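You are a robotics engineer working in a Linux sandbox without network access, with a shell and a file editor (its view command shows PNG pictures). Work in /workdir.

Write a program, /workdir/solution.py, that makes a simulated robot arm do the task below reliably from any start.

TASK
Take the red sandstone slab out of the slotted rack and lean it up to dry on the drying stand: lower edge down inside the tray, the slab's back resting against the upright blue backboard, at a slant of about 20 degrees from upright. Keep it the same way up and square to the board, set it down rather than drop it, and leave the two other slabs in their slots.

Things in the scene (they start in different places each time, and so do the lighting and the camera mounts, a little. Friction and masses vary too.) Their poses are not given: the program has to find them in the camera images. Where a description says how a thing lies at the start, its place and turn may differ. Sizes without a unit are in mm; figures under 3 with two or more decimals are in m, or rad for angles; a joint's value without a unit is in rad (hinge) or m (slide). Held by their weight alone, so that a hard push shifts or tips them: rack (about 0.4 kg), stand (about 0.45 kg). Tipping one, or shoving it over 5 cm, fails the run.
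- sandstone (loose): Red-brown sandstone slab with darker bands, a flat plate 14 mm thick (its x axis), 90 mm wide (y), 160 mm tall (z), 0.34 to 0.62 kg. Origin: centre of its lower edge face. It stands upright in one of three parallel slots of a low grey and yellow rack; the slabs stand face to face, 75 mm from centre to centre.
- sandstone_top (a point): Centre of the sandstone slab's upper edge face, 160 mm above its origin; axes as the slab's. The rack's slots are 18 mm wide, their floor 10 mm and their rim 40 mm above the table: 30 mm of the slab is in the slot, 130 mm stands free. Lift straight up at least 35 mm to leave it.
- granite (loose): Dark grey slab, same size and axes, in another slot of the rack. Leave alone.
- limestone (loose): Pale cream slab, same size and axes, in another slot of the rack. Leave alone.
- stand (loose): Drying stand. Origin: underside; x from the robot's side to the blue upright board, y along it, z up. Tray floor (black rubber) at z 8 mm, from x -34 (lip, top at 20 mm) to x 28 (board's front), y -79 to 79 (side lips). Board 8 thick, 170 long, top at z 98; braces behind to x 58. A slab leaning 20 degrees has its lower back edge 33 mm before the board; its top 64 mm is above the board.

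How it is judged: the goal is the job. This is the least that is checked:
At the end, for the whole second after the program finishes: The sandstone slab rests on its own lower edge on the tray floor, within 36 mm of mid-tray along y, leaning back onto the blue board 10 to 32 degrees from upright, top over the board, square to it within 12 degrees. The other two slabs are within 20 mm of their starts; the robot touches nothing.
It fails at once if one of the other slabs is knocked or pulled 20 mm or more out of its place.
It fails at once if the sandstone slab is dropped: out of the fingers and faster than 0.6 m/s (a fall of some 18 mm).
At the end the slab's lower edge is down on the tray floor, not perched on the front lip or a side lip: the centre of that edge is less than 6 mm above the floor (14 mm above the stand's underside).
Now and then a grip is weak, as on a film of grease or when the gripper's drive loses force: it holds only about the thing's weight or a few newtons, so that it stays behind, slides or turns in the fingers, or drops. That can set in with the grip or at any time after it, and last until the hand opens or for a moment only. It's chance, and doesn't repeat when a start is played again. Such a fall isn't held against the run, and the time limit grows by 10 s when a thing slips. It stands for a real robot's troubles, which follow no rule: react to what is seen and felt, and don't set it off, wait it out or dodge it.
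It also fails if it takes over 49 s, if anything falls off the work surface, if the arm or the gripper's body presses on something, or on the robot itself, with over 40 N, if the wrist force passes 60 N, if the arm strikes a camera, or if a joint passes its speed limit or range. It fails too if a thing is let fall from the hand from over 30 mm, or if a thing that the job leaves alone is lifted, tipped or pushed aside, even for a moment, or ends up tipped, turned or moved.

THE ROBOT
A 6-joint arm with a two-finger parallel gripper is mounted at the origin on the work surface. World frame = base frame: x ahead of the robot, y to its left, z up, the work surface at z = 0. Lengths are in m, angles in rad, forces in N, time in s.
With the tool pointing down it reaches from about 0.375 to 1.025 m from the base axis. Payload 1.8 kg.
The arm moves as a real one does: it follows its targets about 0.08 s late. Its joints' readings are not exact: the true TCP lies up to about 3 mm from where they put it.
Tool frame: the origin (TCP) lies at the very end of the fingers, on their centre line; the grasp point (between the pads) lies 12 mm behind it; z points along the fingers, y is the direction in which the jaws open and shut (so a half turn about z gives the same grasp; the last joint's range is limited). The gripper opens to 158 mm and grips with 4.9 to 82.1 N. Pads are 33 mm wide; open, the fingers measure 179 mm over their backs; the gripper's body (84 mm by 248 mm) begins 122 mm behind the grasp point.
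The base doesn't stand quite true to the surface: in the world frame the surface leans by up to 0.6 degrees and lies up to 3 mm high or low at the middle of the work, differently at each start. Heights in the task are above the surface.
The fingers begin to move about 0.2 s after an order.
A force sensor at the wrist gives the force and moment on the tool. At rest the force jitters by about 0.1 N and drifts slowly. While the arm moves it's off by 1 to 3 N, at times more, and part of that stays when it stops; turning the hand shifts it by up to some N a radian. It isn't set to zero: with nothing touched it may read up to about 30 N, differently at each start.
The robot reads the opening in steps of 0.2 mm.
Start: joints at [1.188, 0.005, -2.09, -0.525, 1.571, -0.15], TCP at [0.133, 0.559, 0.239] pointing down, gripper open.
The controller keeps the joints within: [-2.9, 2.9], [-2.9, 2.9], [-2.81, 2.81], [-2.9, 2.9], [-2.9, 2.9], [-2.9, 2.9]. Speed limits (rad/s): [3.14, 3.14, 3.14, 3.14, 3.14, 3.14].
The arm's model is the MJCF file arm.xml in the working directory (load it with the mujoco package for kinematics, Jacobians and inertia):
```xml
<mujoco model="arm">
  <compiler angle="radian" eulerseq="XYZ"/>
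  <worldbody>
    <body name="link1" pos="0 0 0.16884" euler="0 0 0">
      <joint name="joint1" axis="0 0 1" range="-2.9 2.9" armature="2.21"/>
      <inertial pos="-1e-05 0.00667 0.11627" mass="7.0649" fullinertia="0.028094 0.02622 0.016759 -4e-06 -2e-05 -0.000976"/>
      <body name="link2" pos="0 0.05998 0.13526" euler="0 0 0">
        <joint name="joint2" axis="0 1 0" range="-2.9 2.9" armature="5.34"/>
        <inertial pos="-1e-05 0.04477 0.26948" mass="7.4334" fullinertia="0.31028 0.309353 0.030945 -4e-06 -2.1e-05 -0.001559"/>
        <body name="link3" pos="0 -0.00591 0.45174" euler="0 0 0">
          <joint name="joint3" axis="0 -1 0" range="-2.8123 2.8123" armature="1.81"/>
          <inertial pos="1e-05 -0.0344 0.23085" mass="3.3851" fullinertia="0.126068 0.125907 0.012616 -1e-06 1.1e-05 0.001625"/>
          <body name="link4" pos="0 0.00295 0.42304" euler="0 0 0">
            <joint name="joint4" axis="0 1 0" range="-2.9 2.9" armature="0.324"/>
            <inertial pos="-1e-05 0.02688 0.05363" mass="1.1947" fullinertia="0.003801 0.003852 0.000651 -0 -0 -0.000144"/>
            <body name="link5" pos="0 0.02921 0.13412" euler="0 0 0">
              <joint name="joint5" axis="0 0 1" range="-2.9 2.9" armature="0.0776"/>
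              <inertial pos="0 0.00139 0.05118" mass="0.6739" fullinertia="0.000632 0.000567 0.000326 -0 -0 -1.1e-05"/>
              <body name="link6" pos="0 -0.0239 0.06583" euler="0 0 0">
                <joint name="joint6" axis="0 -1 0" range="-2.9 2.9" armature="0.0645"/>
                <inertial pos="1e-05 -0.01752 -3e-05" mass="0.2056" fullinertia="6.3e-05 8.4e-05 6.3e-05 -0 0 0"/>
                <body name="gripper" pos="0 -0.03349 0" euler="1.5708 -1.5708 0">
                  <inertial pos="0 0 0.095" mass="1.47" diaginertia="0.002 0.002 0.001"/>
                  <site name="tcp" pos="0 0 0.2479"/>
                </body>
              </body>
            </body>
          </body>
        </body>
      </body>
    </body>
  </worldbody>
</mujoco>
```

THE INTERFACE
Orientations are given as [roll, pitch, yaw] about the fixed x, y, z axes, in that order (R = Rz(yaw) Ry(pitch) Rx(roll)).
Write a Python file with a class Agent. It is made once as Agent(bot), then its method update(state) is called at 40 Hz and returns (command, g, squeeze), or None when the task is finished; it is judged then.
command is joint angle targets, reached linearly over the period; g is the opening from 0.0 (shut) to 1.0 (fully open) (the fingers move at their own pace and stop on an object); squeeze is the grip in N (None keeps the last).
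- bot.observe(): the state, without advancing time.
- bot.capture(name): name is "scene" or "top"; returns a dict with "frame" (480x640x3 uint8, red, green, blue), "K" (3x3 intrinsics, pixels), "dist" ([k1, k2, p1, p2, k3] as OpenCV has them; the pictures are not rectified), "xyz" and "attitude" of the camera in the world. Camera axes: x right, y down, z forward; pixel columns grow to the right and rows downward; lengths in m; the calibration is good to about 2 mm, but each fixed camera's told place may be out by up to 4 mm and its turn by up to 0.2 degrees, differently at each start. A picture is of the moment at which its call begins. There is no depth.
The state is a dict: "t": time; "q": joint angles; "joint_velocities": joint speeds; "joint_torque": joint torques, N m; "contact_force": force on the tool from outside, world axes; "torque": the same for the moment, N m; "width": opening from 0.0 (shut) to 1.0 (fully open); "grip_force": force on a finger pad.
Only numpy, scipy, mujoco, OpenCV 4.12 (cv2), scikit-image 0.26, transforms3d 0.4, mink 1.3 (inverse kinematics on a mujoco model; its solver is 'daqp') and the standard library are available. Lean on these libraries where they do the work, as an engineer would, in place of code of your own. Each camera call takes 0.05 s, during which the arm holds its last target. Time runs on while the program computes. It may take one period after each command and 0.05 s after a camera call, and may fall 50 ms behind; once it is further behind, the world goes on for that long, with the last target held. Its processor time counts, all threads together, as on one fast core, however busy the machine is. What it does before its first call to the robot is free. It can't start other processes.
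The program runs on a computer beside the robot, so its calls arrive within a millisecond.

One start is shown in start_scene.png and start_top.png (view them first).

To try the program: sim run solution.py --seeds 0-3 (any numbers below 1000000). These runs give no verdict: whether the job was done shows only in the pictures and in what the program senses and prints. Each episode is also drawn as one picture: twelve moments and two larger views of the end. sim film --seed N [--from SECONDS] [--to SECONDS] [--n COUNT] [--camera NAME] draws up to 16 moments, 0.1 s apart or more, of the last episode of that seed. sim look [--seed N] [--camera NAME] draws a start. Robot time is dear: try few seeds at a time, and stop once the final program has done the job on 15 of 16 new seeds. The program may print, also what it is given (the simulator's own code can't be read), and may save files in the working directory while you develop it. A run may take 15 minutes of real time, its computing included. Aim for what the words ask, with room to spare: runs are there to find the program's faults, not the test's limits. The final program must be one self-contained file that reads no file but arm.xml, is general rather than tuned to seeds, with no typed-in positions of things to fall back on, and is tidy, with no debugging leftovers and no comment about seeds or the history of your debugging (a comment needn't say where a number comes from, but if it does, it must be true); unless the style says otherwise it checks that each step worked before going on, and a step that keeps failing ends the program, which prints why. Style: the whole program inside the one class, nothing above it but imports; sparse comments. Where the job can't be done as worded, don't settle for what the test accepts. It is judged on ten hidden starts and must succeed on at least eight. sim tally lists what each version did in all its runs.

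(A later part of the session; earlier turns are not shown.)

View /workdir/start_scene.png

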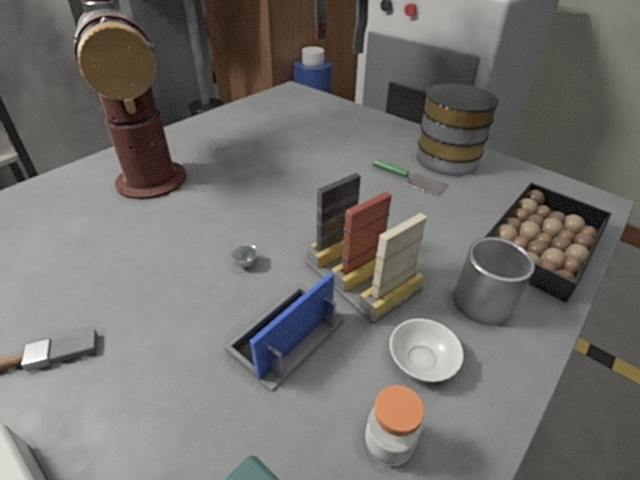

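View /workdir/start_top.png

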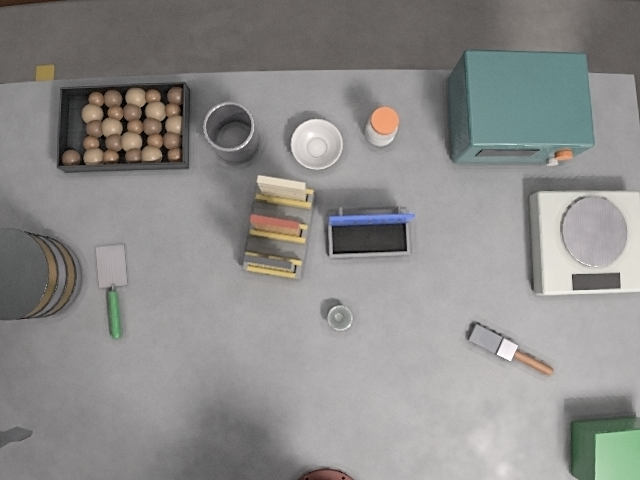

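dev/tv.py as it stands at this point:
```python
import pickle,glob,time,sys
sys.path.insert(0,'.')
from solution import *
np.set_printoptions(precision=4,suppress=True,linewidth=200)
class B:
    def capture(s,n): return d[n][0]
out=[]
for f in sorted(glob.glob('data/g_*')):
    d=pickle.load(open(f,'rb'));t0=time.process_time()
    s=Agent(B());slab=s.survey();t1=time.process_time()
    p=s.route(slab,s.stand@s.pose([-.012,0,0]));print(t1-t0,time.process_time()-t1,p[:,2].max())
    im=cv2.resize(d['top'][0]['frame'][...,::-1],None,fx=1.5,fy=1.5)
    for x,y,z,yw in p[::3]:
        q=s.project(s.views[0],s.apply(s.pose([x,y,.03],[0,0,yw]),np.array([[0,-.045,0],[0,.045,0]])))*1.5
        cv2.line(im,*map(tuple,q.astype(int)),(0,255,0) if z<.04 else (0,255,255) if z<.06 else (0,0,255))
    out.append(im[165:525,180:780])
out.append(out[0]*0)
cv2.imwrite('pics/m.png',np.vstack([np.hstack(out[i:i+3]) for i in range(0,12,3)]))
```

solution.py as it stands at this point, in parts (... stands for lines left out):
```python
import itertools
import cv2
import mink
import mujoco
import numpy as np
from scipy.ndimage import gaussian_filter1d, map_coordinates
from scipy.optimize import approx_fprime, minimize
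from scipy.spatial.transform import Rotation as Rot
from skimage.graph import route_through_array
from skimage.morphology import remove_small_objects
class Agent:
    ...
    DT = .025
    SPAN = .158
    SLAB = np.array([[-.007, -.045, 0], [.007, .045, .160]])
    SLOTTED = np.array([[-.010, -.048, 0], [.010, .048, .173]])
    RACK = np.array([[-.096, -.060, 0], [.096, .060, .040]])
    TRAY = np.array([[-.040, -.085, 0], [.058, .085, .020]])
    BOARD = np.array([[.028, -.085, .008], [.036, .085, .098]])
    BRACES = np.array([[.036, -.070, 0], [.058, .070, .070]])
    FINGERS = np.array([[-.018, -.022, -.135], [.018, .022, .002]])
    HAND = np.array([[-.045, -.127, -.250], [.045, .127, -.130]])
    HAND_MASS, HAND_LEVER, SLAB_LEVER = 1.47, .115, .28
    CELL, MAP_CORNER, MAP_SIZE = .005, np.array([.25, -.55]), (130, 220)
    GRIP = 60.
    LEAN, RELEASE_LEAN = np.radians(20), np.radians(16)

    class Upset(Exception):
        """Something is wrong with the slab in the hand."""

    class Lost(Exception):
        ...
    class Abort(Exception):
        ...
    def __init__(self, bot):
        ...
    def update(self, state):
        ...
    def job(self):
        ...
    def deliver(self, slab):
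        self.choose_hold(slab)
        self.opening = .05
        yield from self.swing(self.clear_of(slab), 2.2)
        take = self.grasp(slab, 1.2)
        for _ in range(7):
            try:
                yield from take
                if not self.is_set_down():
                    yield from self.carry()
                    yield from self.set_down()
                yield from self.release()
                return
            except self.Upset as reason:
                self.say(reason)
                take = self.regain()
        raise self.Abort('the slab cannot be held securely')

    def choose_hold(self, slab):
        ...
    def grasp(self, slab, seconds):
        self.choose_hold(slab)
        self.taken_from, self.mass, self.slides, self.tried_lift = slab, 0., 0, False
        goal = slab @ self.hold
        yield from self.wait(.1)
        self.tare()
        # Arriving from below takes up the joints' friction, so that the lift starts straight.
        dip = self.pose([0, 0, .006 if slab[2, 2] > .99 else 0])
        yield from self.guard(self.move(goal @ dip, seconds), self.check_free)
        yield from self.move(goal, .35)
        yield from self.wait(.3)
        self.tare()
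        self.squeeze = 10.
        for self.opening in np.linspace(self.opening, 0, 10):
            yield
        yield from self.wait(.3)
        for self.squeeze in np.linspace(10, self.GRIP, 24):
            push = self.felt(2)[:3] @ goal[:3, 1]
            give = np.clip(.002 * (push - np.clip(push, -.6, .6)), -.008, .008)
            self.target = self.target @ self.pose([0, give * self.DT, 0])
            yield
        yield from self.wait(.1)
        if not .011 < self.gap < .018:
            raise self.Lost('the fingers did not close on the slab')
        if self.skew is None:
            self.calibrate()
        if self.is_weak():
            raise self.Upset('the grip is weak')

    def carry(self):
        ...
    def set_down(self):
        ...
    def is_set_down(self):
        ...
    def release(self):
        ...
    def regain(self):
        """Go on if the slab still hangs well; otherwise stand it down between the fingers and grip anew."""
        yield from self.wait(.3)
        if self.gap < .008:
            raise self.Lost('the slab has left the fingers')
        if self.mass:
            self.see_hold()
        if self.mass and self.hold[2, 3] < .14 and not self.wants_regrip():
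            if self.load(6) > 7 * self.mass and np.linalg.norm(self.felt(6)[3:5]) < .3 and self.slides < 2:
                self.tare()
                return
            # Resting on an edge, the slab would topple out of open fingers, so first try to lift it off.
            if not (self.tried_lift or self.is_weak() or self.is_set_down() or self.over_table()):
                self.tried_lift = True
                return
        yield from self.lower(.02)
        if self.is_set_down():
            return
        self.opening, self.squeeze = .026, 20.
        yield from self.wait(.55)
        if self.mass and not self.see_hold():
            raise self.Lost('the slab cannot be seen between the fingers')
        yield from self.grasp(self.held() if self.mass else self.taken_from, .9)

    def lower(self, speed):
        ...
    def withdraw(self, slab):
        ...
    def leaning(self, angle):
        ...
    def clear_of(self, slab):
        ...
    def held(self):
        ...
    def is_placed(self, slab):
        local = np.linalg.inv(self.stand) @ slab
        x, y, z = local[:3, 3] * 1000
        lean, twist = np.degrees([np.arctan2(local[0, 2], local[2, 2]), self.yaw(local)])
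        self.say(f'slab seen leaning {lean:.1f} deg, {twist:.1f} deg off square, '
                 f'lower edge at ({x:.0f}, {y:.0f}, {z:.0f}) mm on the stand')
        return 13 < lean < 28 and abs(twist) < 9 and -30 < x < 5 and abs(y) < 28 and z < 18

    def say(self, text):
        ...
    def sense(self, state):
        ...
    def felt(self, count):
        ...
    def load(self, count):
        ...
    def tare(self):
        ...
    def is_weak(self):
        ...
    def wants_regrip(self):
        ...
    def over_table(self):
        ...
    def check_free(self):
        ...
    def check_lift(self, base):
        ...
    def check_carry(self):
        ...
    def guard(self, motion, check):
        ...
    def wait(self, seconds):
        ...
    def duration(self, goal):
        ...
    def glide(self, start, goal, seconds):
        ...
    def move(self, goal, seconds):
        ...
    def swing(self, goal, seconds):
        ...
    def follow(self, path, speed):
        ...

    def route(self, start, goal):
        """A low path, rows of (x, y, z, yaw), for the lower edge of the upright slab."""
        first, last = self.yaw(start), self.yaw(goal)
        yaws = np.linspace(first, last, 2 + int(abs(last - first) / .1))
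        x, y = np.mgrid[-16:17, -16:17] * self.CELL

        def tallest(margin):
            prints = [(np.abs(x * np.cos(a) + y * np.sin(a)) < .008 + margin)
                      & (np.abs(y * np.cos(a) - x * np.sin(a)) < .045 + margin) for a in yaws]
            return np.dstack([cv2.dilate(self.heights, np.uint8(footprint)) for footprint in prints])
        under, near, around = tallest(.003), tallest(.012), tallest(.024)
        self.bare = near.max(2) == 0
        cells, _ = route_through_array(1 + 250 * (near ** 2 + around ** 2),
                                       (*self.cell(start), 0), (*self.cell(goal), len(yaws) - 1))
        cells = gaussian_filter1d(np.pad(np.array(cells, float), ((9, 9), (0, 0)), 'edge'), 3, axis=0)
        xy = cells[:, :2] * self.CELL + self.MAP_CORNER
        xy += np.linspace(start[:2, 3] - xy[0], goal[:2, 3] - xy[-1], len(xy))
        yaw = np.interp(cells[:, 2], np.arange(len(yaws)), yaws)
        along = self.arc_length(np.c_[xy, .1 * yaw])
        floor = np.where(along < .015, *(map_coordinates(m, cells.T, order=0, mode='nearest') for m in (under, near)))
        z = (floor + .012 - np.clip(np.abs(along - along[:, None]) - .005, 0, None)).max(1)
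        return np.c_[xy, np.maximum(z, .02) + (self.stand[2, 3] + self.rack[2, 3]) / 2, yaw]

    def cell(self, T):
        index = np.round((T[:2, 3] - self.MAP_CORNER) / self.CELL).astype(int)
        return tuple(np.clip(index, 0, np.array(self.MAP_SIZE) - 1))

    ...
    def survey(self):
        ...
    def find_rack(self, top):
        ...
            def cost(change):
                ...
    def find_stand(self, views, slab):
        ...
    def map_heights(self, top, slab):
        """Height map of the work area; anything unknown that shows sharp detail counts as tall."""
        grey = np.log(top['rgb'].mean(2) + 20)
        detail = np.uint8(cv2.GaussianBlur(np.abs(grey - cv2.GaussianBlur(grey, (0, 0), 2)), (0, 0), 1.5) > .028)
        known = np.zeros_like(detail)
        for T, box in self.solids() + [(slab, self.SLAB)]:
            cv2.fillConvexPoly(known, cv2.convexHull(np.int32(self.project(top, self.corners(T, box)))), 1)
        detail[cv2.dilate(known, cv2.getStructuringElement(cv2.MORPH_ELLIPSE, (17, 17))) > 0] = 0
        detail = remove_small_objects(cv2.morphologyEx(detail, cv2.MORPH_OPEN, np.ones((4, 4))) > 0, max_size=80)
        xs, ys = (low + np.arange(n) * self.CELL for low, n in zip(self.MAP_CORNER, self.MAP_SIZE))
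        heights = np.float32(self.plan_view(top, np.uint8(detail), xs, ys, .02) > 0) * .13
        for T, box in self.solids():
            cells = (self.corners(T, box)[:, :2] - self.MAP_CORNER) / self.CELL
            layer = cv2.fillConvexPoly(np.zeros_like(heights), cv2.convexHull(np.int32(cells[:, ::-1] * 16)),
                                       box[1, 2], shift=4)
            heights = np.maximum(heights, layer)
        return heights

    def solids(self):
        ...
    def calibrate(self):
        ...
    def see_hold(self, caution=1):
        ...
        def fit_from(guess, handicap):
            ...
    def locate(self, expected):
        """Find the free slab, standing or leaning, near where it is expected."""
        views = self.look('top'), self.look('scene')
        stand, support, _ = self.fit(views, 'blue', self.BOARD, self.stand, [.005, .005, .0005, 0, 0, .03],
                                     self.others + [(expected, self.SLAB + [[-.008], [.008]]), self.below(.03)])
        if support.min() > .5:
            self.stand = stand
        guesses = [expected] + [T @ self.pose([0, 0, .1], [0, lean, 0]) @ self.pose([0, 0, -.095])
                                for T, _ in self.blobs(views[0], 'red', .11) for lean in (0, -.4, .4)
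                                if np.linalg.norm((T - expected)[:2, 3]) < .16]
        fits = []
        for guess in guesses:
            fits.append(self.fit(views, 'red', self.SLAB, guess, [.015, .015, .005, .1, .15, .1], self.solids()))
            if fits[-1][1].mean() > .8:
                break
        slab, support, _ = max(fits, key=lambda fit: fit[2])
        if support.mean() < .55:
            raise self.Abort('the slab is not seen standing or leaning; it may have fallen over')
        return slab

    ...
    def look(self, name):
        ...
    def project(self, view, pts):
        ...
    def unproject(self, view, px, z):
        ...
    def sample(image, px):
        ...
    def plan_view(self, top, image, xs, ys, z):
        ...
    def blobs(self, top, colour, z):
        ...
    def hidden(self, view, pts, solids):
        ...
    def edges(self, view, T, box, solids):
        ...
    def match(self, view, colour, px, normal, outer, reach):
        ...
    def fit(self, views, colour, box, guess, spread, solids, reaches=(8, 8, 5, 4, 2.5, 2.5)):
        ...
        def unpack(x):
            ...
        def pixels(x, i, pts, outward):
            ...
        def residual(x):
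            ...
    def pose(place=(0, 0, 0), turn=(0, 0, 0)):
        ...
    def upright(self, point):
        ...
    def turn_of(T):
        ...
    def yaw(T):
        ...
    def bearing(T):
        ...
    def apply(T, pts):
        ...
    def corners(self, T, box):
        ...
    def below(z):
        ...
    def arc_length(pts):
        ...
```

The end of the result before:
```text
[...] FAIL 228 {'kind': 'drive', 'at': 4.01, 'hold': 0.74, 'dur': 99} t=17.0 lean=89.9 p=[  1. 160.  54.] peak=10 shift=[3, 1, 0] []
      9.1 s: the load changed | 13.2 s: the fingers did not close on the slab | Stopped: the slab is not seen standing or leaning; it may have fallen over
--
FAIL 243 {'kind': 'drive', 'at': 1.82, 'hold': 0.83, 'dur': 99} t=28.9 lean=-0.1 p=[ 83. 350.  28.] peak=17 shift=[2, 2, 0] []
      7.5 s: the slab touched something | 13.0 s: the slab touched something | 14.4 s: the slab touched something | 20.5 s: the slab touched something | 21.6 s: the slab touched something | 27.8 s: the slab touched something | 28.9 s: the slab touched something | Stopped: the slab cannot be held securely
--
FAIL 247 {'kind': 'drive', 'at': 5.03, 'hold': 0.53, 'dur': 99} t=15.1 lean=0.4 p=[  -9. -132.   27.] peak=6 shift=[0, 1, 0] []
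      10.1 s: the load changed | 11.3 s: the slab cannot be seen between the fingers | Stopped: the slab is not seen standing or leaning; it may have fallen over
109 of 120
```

```bash
cd /workdir; python - <<'E'
s=open('solution.py').read()
def rep(a,b):
    global s
    assert s.count(a)==1,a
    s=s.replace(a,b)
def between(a,b,new):
    global s
    i=s.index(a);j=s.index(b,i);s=s[:i]+new+s[j:]
between("        def tallest(margin):","        cells = gaussian",'''        def tallest(margin, right=-.045, left=.045):
            layers = []
            for a in yaws:
                across, along = x * np.cos(a) + y * np.sin(a), y * np.cos(a) - x * np.sin(a)
                footprint = (np.abs(across) < .008 + margin) & (right - margin < along) & (along < left + margin)
                layers.append(cv2.dilate(self.heights, np.uint8(footprint)))
            return np.dstack(layers)
        under, near, around = tallest(.003), tallest(.012), tallest(.024)
        self.bare = near.max(2) == 0
        # With only one end over a rim or lip, a slab that slipped would topple edgeways.
        straddles = np.abs(tallest(.003, left=-.015) - tallest(.003, right=.015)) > .01
        cells, _ = route_through_array(1 + 250 * (near ** 2 + around ** 2) + 4 * straddles,
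                                       (*self.cell(start), 0), (*self.cell(goal), len(yaws) - 1))
''')
rep("self.taken_from, self.mass, self.slides, self.tried_lift = slab, 0., 0, False","self.taken_from, self.mass = slab, 0.\n        self.slides, self.alarms, self.tried_lift = 0, 0, False")
rep("        if self.mass:\n            self.see_hold()\n        if self.mass and self.hold[2, 3] < .14 and not self.wants_regrip():","        self.alarms += 1\n        if self.mass:\n            self.see_hold()\n        if self.mass and self.alarms < 3 and self.hold[2, 3] < .14 and not self.wants_regrip():")
rep(" < .3 and self.slides < 2:"," < .3:")
rep("[.015, .015, .005, .1, .15, .1]","[.015, .015, .004, .1, .15, .1]")
rep("and z < 18","and z < 19")
open('solution.py','w').write(s)
t=open('dev/tv.py').read().replace("s.views[0]","s.look('top')");open('dev/tv.py','w').write(t)
E
export OMP_NUM_THREADS=1; python dev/tv.py; python dev/mock.py film 243 6.5 .6;  python dev/mock.py 'range(132,252)' > dev/mock1.txt; grep -A1 FAIL dev/mock1.txt; tail -1 dev/mock1.txt
```

View /workdir/pics/m.png

View /workdir/pics/mock.png

```text
0.4411952079999999 0.16709090399999993 0.05129264139538248
0.40822657299999987 0.0747456940000002 0.04921101090951521
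0.3693367649999999 0.05303693300000001 0.051034463735552676
0.35239735399999983 0.05795933600000058 0.052578967653377044
0.3728614370000001 0.0872515690000002 0.10959869076297696
0.39038182199999927 0.06671325900000014 0.05256989115211028
0.439667826 0.05602355400000025 0.05053272136237932
0.3934107030000007 0.04211010799999926 0.05229543929712307
0.4198621360000008 0.10198540600000072 0.049934231644349715
0.28469754400000014 0.12148550500000077 0.10998414652053175
0.2986514430000007 0.06768638999999865 0.05263295243542898
FAIL 243 {'kind': 'drive', 'at': 1.82, 'hold': 0.83, 'dur': 99} t=28.8 lean=-0.1 p=[ 83. 350.  27.] peak=16 shift=[2, 1, 0] []
      7.5 s: the slab touched something | 13.0 s: the slab touched something | 14.4 s: the slab touched something | 20.5 s: the slab touched something | 21.6 s: the slab touched something | 27.8 s: the slab touched something | 28.8 s: the slab touched something | Stopped: the slab cannot be held securely
FAIL 178 {'kind': 'drive', 'at': 7.01, 'hold': 0.77, 'dur': 99} t=16.4 lean=-98.2 p=[-22.  -1.  30.] peak=81 shift=[0, 0, 0] []
      12.3 s: the load changed | 12.6 s: the slab has left the fingers | Stopped: the slab is not seen standing or leaning; it may have fallen over
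--
FAIL 187 {'kind': 'drive', 'at': 3.12, 'hold': 0.28, 'dur': 99} t=16.1 lean=90.0 p=[-113.  335.   47.] peak=8 shift=[0, 0, 0] []
      8.2 s: the load changed | 12.3 s: the fingers did not close on the slab | Stopped: the slab is not seen standing or leaning; it may have fallen over
--
FAIL 227 {'kind': 'grease', 'at': 3.45, 'hold': 0.81, 'dur': 99} t=13.8 lean=89.9 p=[  -6. -140.   55.] peak=7 shift=[0, 0, 0] []
      8.6 s: the load changed | 9.7 s: the slab is not coming up | 10.0 s: the slab has left the fingers | Stopped: the slab is not seen standing or leaning; it may have fallen over
--
FAIL 243 {'kind': 'drive', 'at': 1.82, 'hold': 0.83, 'dur': 99} t=28.8 lean=-0.1 p=[ 83. 350.  27.] peak=16 shift=[2, 2, 0] []
      7.5 s: the slab touched something | 13.0 s: the slab touched something | 14.4 s: the slab touched something | 20.5 s: the slab touched something | 21.6 s: the slab touched something | 27.7 s: the slab touched something | 28.8 s: the slab touched something | Stopped: the slab cannot be held securely
116 of 120
```

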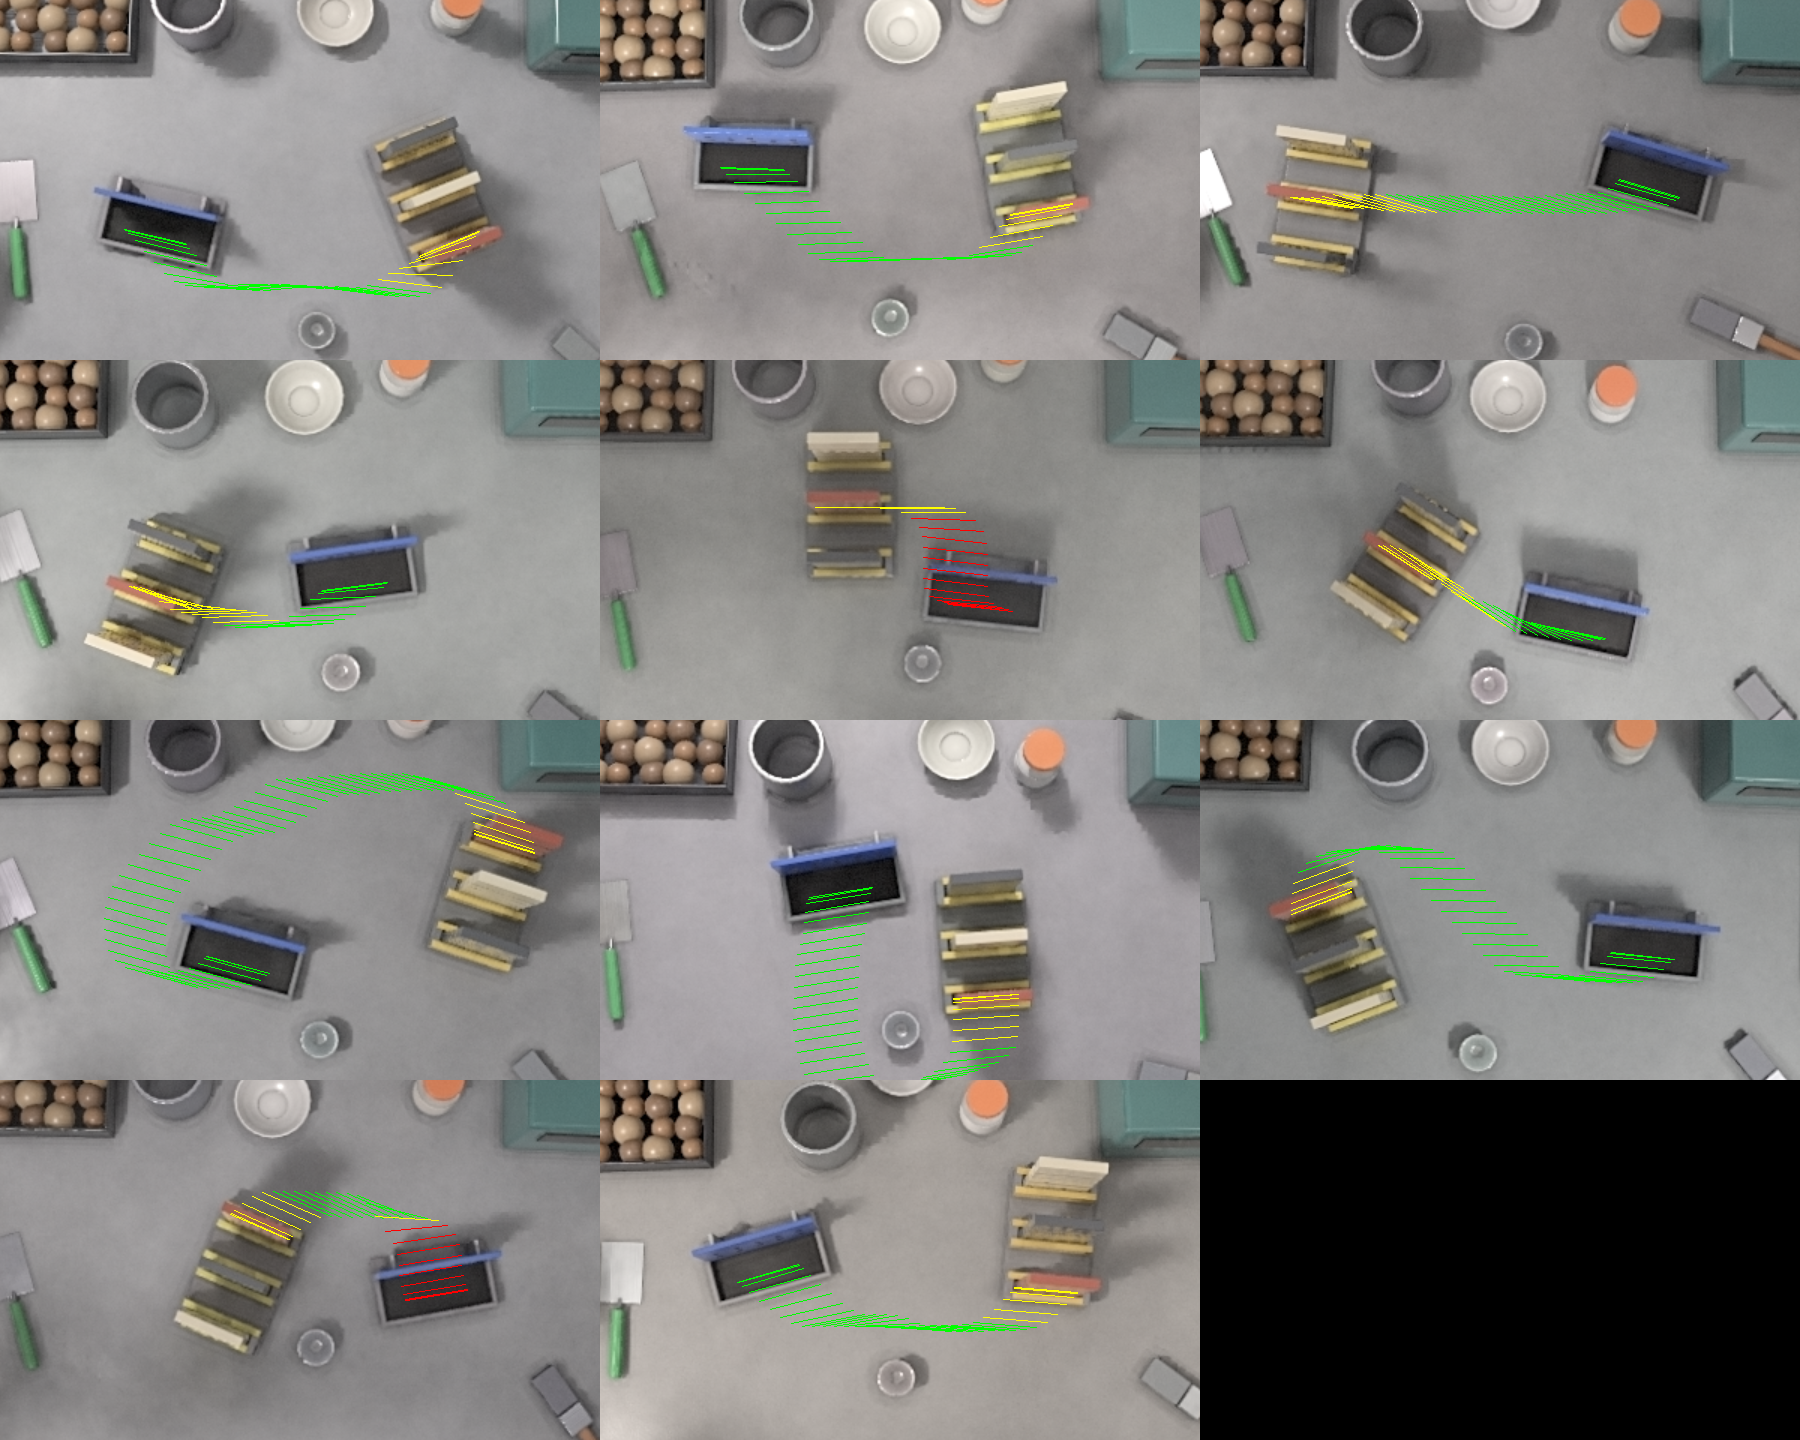

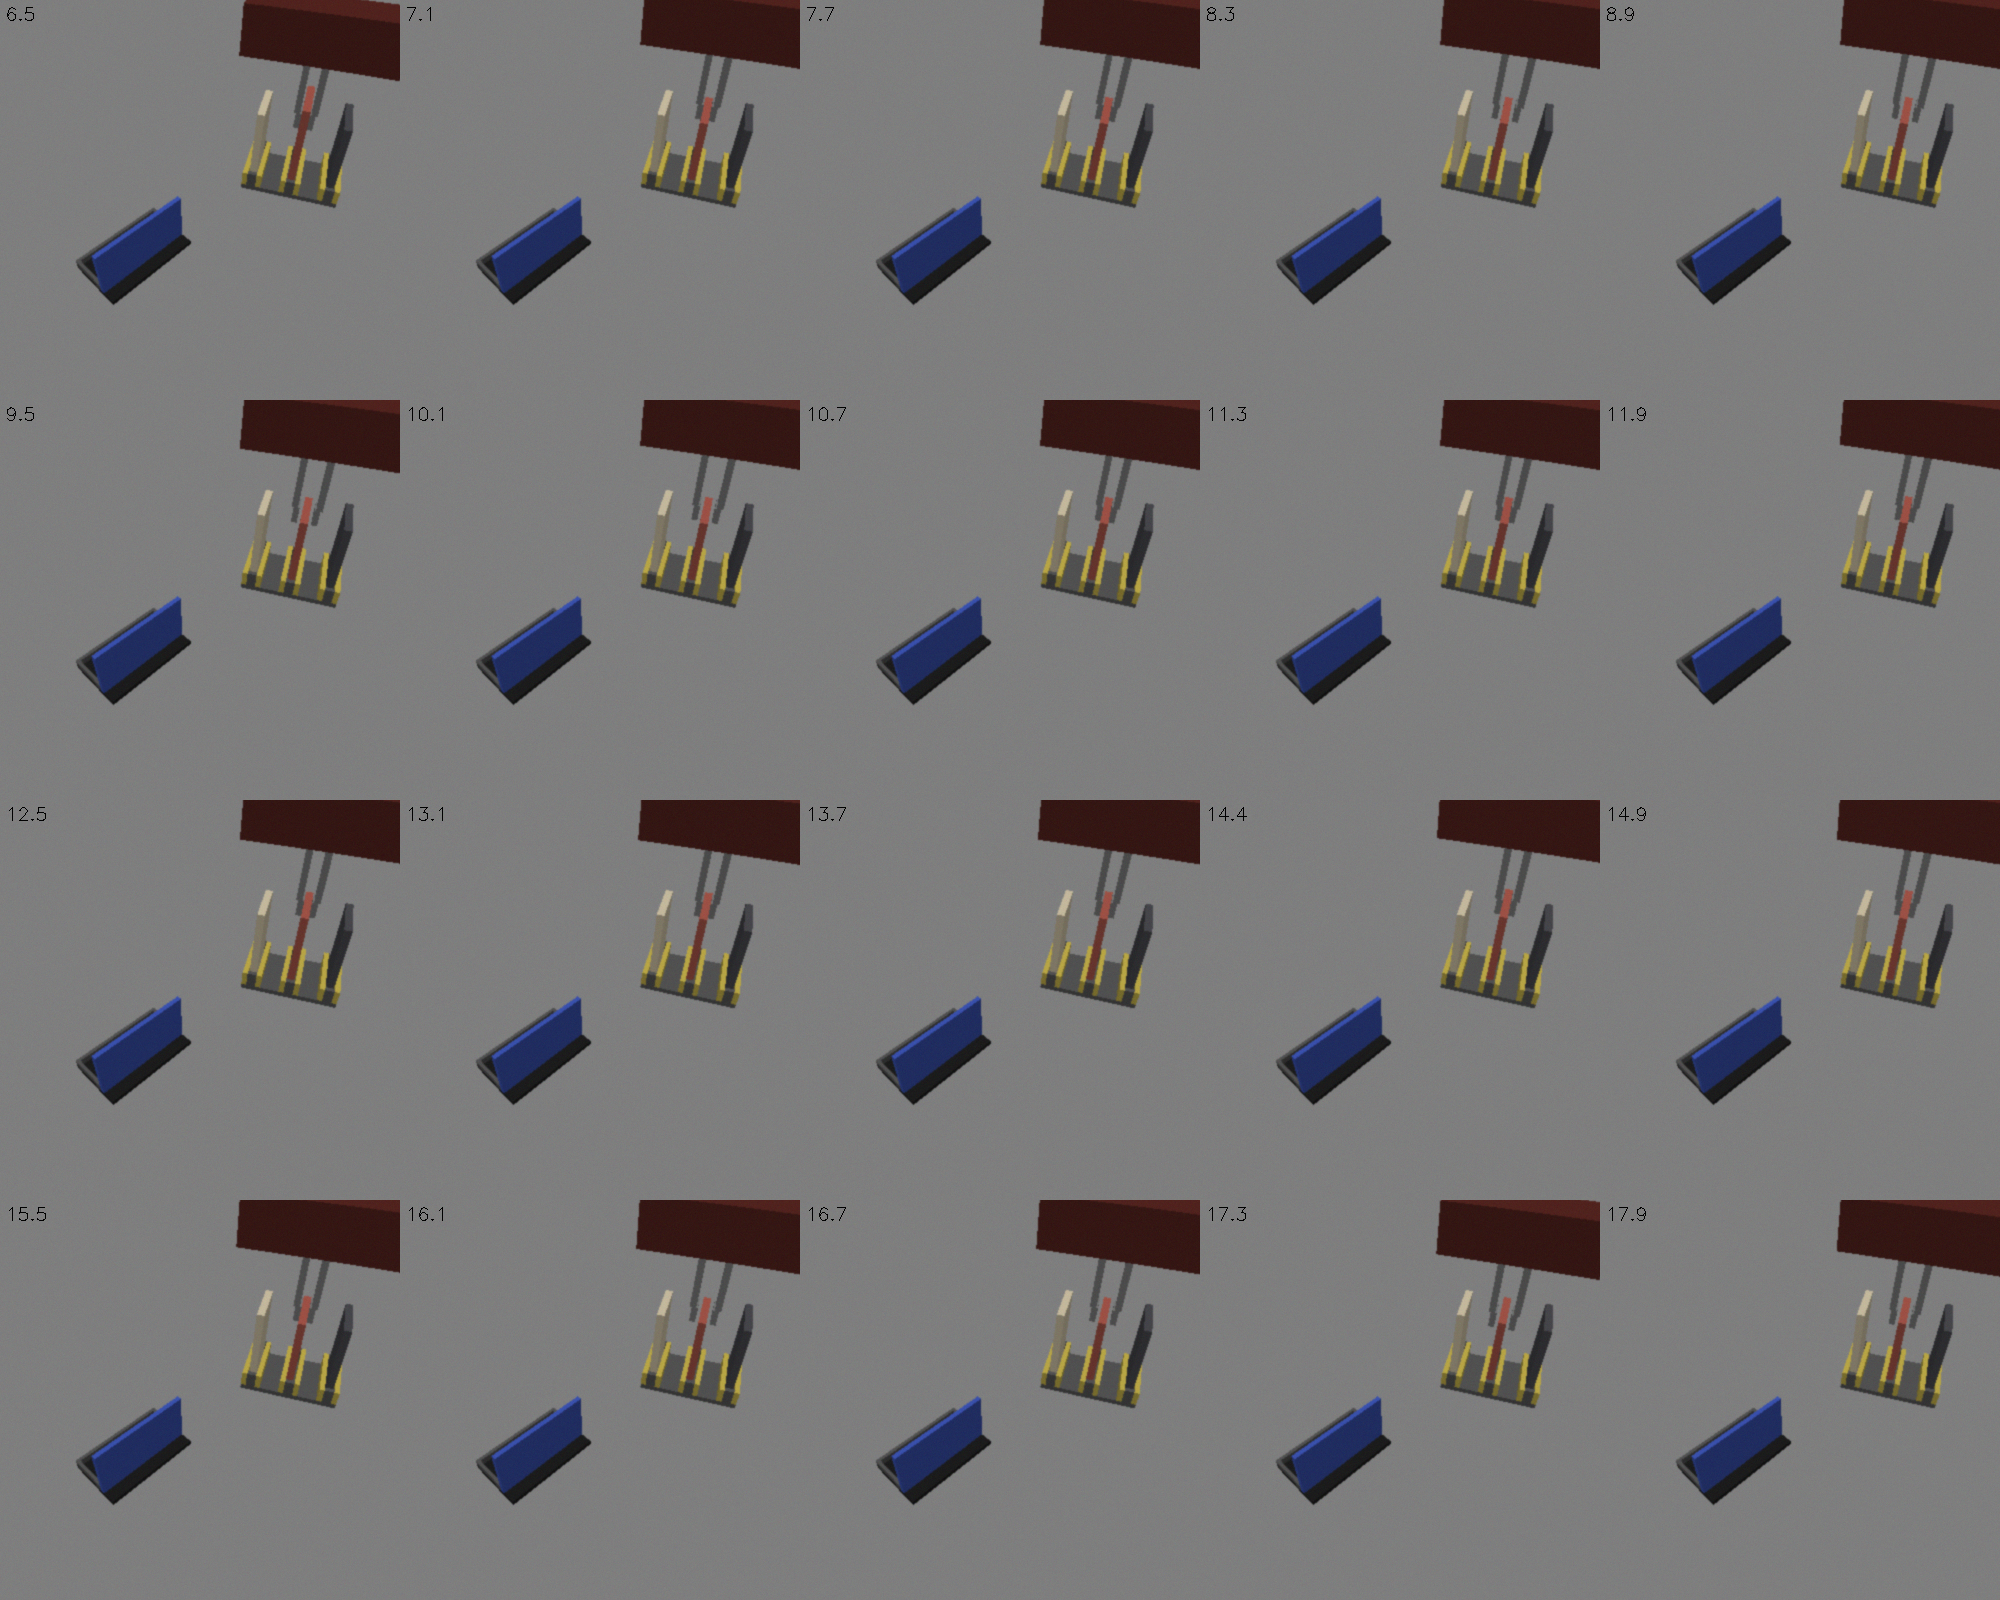

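```bash
cd /workdir; python - <<'E'
s=open('solution.py').read()
def rep(a,b):
    global s
    assert s.count(a)==1,a
    s=s.replace(a,b)
rep("""        cells, _ = route_through_array(1 + 250 * (near ** 2 + around ** 2) + 4 * straddles,
                                       (*self.cell(start), 0), (*self.cell(goal), len(yaws) - 1))
""","""        cost = 1 + 250 * (near ** 2 + around ** 2) + 2 * straddles + 8 * (near > .06)
        cost[np.hypot(*np.meshgrid(*self.MAP, indexing='ij')) < .39] += 20
        cells, _ = route_through_array(cost, (*self.cell(start), 0), (*self.cell(goal), len(yaws) - 1))
""")
rep("    CELL, MAP_CORNER, MAP_SIZE = .005, np.array([.25, -.55]), (130, 220)\n","    CELL, MAP_CORNER = .005, np.array([.25, -.55])\n    MAP = MAP_CORNER[0] + CELL * np.arange(130), MAP_CORNER[1] + CELL * np.arange(220)\n")
rep("np.array(self.MAP_SIZE) - 1","np.array(self.heights.shape) - 1")
rep("        xs, ys = (low + np.arange(n) * self.CELL for low, n in zip(self.MAP_CORNER, self.MAP_SIZE))\n","")
rep("np.uint8(detail), xs, ys, .02)","np.uint8(detail), *self.MAP, .02)")
rep("""        if self.mass and not self.see_hold():
            raise self.Lost('the slab cannot be seen between the fingers')
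        yield from self.grasp(self.held() if self.mass else self.taken_from, .9)""","""        slab = self.taken_from
        if self.mass:
            if self.regripped or not self.see_hold():
                raise self.Lost('it is not clear how the slab stands between the fingers')
            slab, self.regripped = self.held(), True
        yield from self.grasp(slab, .9)""")
rep("        self.opening = .05\n","        self.opening, self.regripped = .05, False\n")
open('solution.py','w').write(s)
E
export OMP_NUM_THREADS=1; python dev/tv.py >/dev/null
cat solution.py dev/logtail.py - > dev/force.py <<'E'
_L = Agent
class Agent(_L):
    first = True; nudged = False
    def is_placed(self, slab):
        r = _L.is_placed(self, slab) and not self.first; self.first = False; return r
    def check_carry(self):
        if not self.nudged: self.nudged = True; self.slides = 1
        _L.check_carry(self)
E
sim run dev/force.py --seeds 19-20; python dev/mock.py 'range(132,292)' > dev/mock1.txt; grep -A1 FAIL dev/mock1.txt; tail -1 dev/mock1.txt
```

View /workdir/pics/m.png

```text
seed 19: ran (42.9 s, 0.1 s of it while the program computed)
  peaks (forces smoothed over 0.04 s; joint_speed as a share of its limit): {'wrist_N': 9.76, 'joint_speed': 0.57}
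  printed:
    /workdir/data/s_1799219575311.pkl
      fit 0.1 red [-1.3  1.7  0.1] [0. 0. 0.] [1. 1.] 76.0
      fit 0.1 blue [-3.1 -3.4  0.9] [0.  0.  0.5] [1.   0.79] 83.0
      fit 5.7 red [-2.8  0.3  0.7] [ 0.  0. -0.] [0.97] 32.5
      fit 7.1 red [ 0.1  0.  -1.3] [ 0.2 -0.1  0. ] [0.98] 60.5
    8.7 s: the grip needs renewing
      fit 9.0 red [-0.2  1.  -4.1] [0.2 0.1 0. ] [1.] 72.0
      fit 12.3 red [-0.1  0.7 -4. ] [ 0.2  0.  -0. ] [1.] 55.0
      fit 16.3 red [-0.2  0.5 -4.3] [ 0.3  0.  -0. ] [1.] 64.0
      fit 26.1 blue [ 1.2 -0.2  0. ] [0.  0.  0.7] [1.   0.95] 48.0
      fit 26.1 red [-5.2 -3.3  2.6] [-0.6  2.2  0.8] [0.99 0.93] 146.0
    26.1 s: slab seen leaning 22.2 deg, 0.2 deg off square, lower edge at (-17, -3, 15) mm on the stand
      fit 33.6 red [ 0.1  2.4 -5.9] [-0.1 -0.   0. ] [0.95] 70.0
      fit 41.5 blue [-0. -0.  0.] [0.  0.  0.2] [1.   0.92] 45.5
      fit 41.5 red [-4.4 -0.8  2.2] [-0.5  1.4  0.5] [0.99 0.94] 147.5
    41.5 s: slab seen leaning 21.4 deg, 0.5 deg off square, lower edge at (-15, -1, 14) mm on the stand
seed 20: ran (44.55 s, 0.07 s of it while the program computed)
  peaks (forces smoothed over 0.04 s; joint_speed as a share of its limit): {'wrist_N': 8.82, 'joint_speed': 0.5}
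  printed:
    /workdir/data/s_1799219576024.pkl
      fit 0.1 red [-1.9  2.   0.6] [ 0.   0.  -0.1] [1.   0.86] 67.0
      fit 0.1 blue [ 1.1 -1.7 -0.4] [ 0.   0.  -0.4] [1.   0.98] 102.5
      fit 5.6 red [-4.4  2.6  6.4] [-0. -0. -0.] [0.93] 27.0
      fit 7.0 red [ 0.3 -1.1  0.8] [-0.4 -0.1 -0. ] [0.93] 53.0
    8.7 s: the grip needs renewing
      fit 9.0 red [ 0.  -1.4 -8.7] [-0.5 -0.  -0. ] [0.93] 65.5
      fit 12.3 red [ 0.1 -0.7 -1.3] [-1.8 -0.1  0. ] [0.71] 37.5
      fit 12.3 red [ 0.1 -2.3 -9.2] [-2.2 -0.   0. ] [0.73] 39.0
      fit 12.3 red [-0.  -1.3  3.9] [-2.1 -0.1  0. ] [0.7] 37.0
      fit 12.3 red [-0.1 -0.6 17. ] [-2.2 -0.1  0. ] [0.7] 36.0
      fit 12.3 red [-0.2  0.4 29.3] [-1.8 -0.1 -0. ] [0.7] 37.0
      fit 12.3 red [-0.1 -3.   7.6] [10.8 -0.1  0. ] [0.7] 37.0
      fit 12.3 red [-0.   1.   7.5] [-15.5  -0.1   0. ] [0.72] 38.5
      fit 16.5 red [-0.  -0.2 -0.6] [-0.2 -0.   0. ] [0.95] 67.0
      fit 27.5 blue [ 0.5  0.3 -0. ] [ 0.   0.  -0.4] [1.   0.97] 44.5
      fit 27.5 red [-0.5 -1.4  1.2] [-0.6  1.1  0.6] [1. 1.] 158.0
    27.5 s: slab seen leaning 21.1 deg, 1.1 deg off square, lower edge at (-12, -2, 12) mm on the stand
      fit 35.0 red [ 0.2  0.6 -9.6] [-0.3  0.   0. ] [0.89] 64.0
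      fit 35.0 red [ 0.2  0.6 -9.6] [-0.3  0.   0. ] [0.89] 64.0
      fit 35.0 red [0.2 2.2 2.5] [-0.2 -0.  -0. ] [0.87] 62.0
      fit 35.0 red [ 0.1  4.  14.8] [-0.4 -0.  -0. ] [0.87] 62.0
      fit 35.0 red [ 0.1  4.9 13.3] [-2.5 -0.   0. ] [0.78] 36.0
      fit 35.0 red [0.1 2.5 7.3] [10.5 -0.  -0. ] [0.88] 62.5
      fit 35.0 red [0.2 3.7 7.3] [-13.9  -0.   -0. ] [0.87] 62.0
      fit 43.1 blue [-0.1  0.  -0. ] [ 0.   0.  -0.1] [1.   0.94] 43.0
      fit 43.1 red [-1.  -0.2  0.5] [-0.6  0.9  0.7] [1.   0.99] 155.5
    43.1 s: slab seen leaning 20.9 deg, 1.0 deg off square, lower edge at (-12, -0, 11) mm on the stand
seed 19 drawn, picture: /workdir/pics/film_33_19.png
seed 20 drawn, picture: /workdir/pics/film_33_20.png
2 run
FAIL 187 {'kind': 'drive', 'at': 3.12, 'hold': 0.28, 'dur': 99} t=16.1 lean=90.0 p=[-113.  335.   47.] peak=8 shift=[0, 0, 0] []
      8.2 s: the load changed | 12.3 s: the fingers did not close on the slab | Stopped: the slab is not seen standing or leaning; it may have fallen over
--
FAIL 227 {'kind': 'grease', 'at': 3.45, 'hold': 0.81, 'dur': 99} t=13.8 lean=89.9 p=[  -6. -140.   55.] peak=7 shift=[0, 0, 0] []
      8.6 s: the load changed | 9.7 s: the slab is not coming up | 10.0 s: the slab has left the fingers | Stopped: the slab is not seen standing or leaning; it may have fallen over
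--
FAIL 243 {'kind': 'drive', 'at': 1.82, 'hold': 0.83, 'dur': 99} t=41.0 lean=-0.0 p=[ 83. 351.  10.] peak=18 shift=[2, 1, 0] []
      7.5 s: the slab touched something | 13.0 s: the slab touched something | 14.4 s: the slab touched something | 16.4 s: it is not clear how the slab stands between the fingers | 20.1 s:  -1.6 deg, 26.5  | 26.8 s: the slab touched something | 27.9 s: the slab touched something | 34.1 s: the slab touched something | 35.2 s: the slab touched something | 37.2 s: it is not clear how the slab stands between the fingers | 40.9 s:  -1.2 deg, 25.8  | Stopped: the slab is not in place and there is no time for another try
--
FAIL 254 {'kind': 'drive', 'at': 2.28, 'hold': 0.53, 'dur': 0.25} t=31.6 lean=-0.0 p=[ -55. -354.   10.] peak=11 shift=[0, 0, 0] []
      7.4 s: the load changed | 8.4 s: the load changed | 13.2 s: the slab did not come up | 17.8 s: the slab did not come up | 22.4 s: the slab did not come up | 27.0 s: the slab did not come up | 31.6 s: the slab did not come up | Stopped: the slab cannot be held securely
FAIL 255 {'kind': 'drive', 'at': 2.65, 'hold': 0.84, 'dur': 99} t=35.7 lean=-0.4 p=[ 166. -360.   40.] peak=8 shift=[0, 0, 0] []
      7.7 s: the load changed | 12.6 s: the slab did not come up | 17.2 s: the slab did not come up | 21.8 s: the slab did not come up | 26.4 s: the slab did not come up | 31.0 s: the slab did not come up | 35.7 s: the slab did not come up | Stopped: the slab cannot be held securely
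--
FAIL 274 {'kind': 'grease', 'at': 1.26, 'hold': 0.75, 'dur': 99} t=35.8 lean=-132.8 p=[-34. 374. 110.] peak=20 shift=[2, 2, 0] ['DROP']
      7.2 s: the slab has shifted in the fingers | 8.2 s: the slab is not coming up | 8.5 s: the slab has left the fingers | 12.3 s:  2.4 deg, 36.6  | 19.2 s: the slab touched something | 20.5 s: the slab touched something | 27.7 s: the slab touched something | 29.2 s: the slab touched something | 30.7 s: the slab touched something | 32.0 s: it is not clear how the slab stands between the fingers | Stopped: the slab is not seen standing or leaning; it may have fallen over
154 of 160
```

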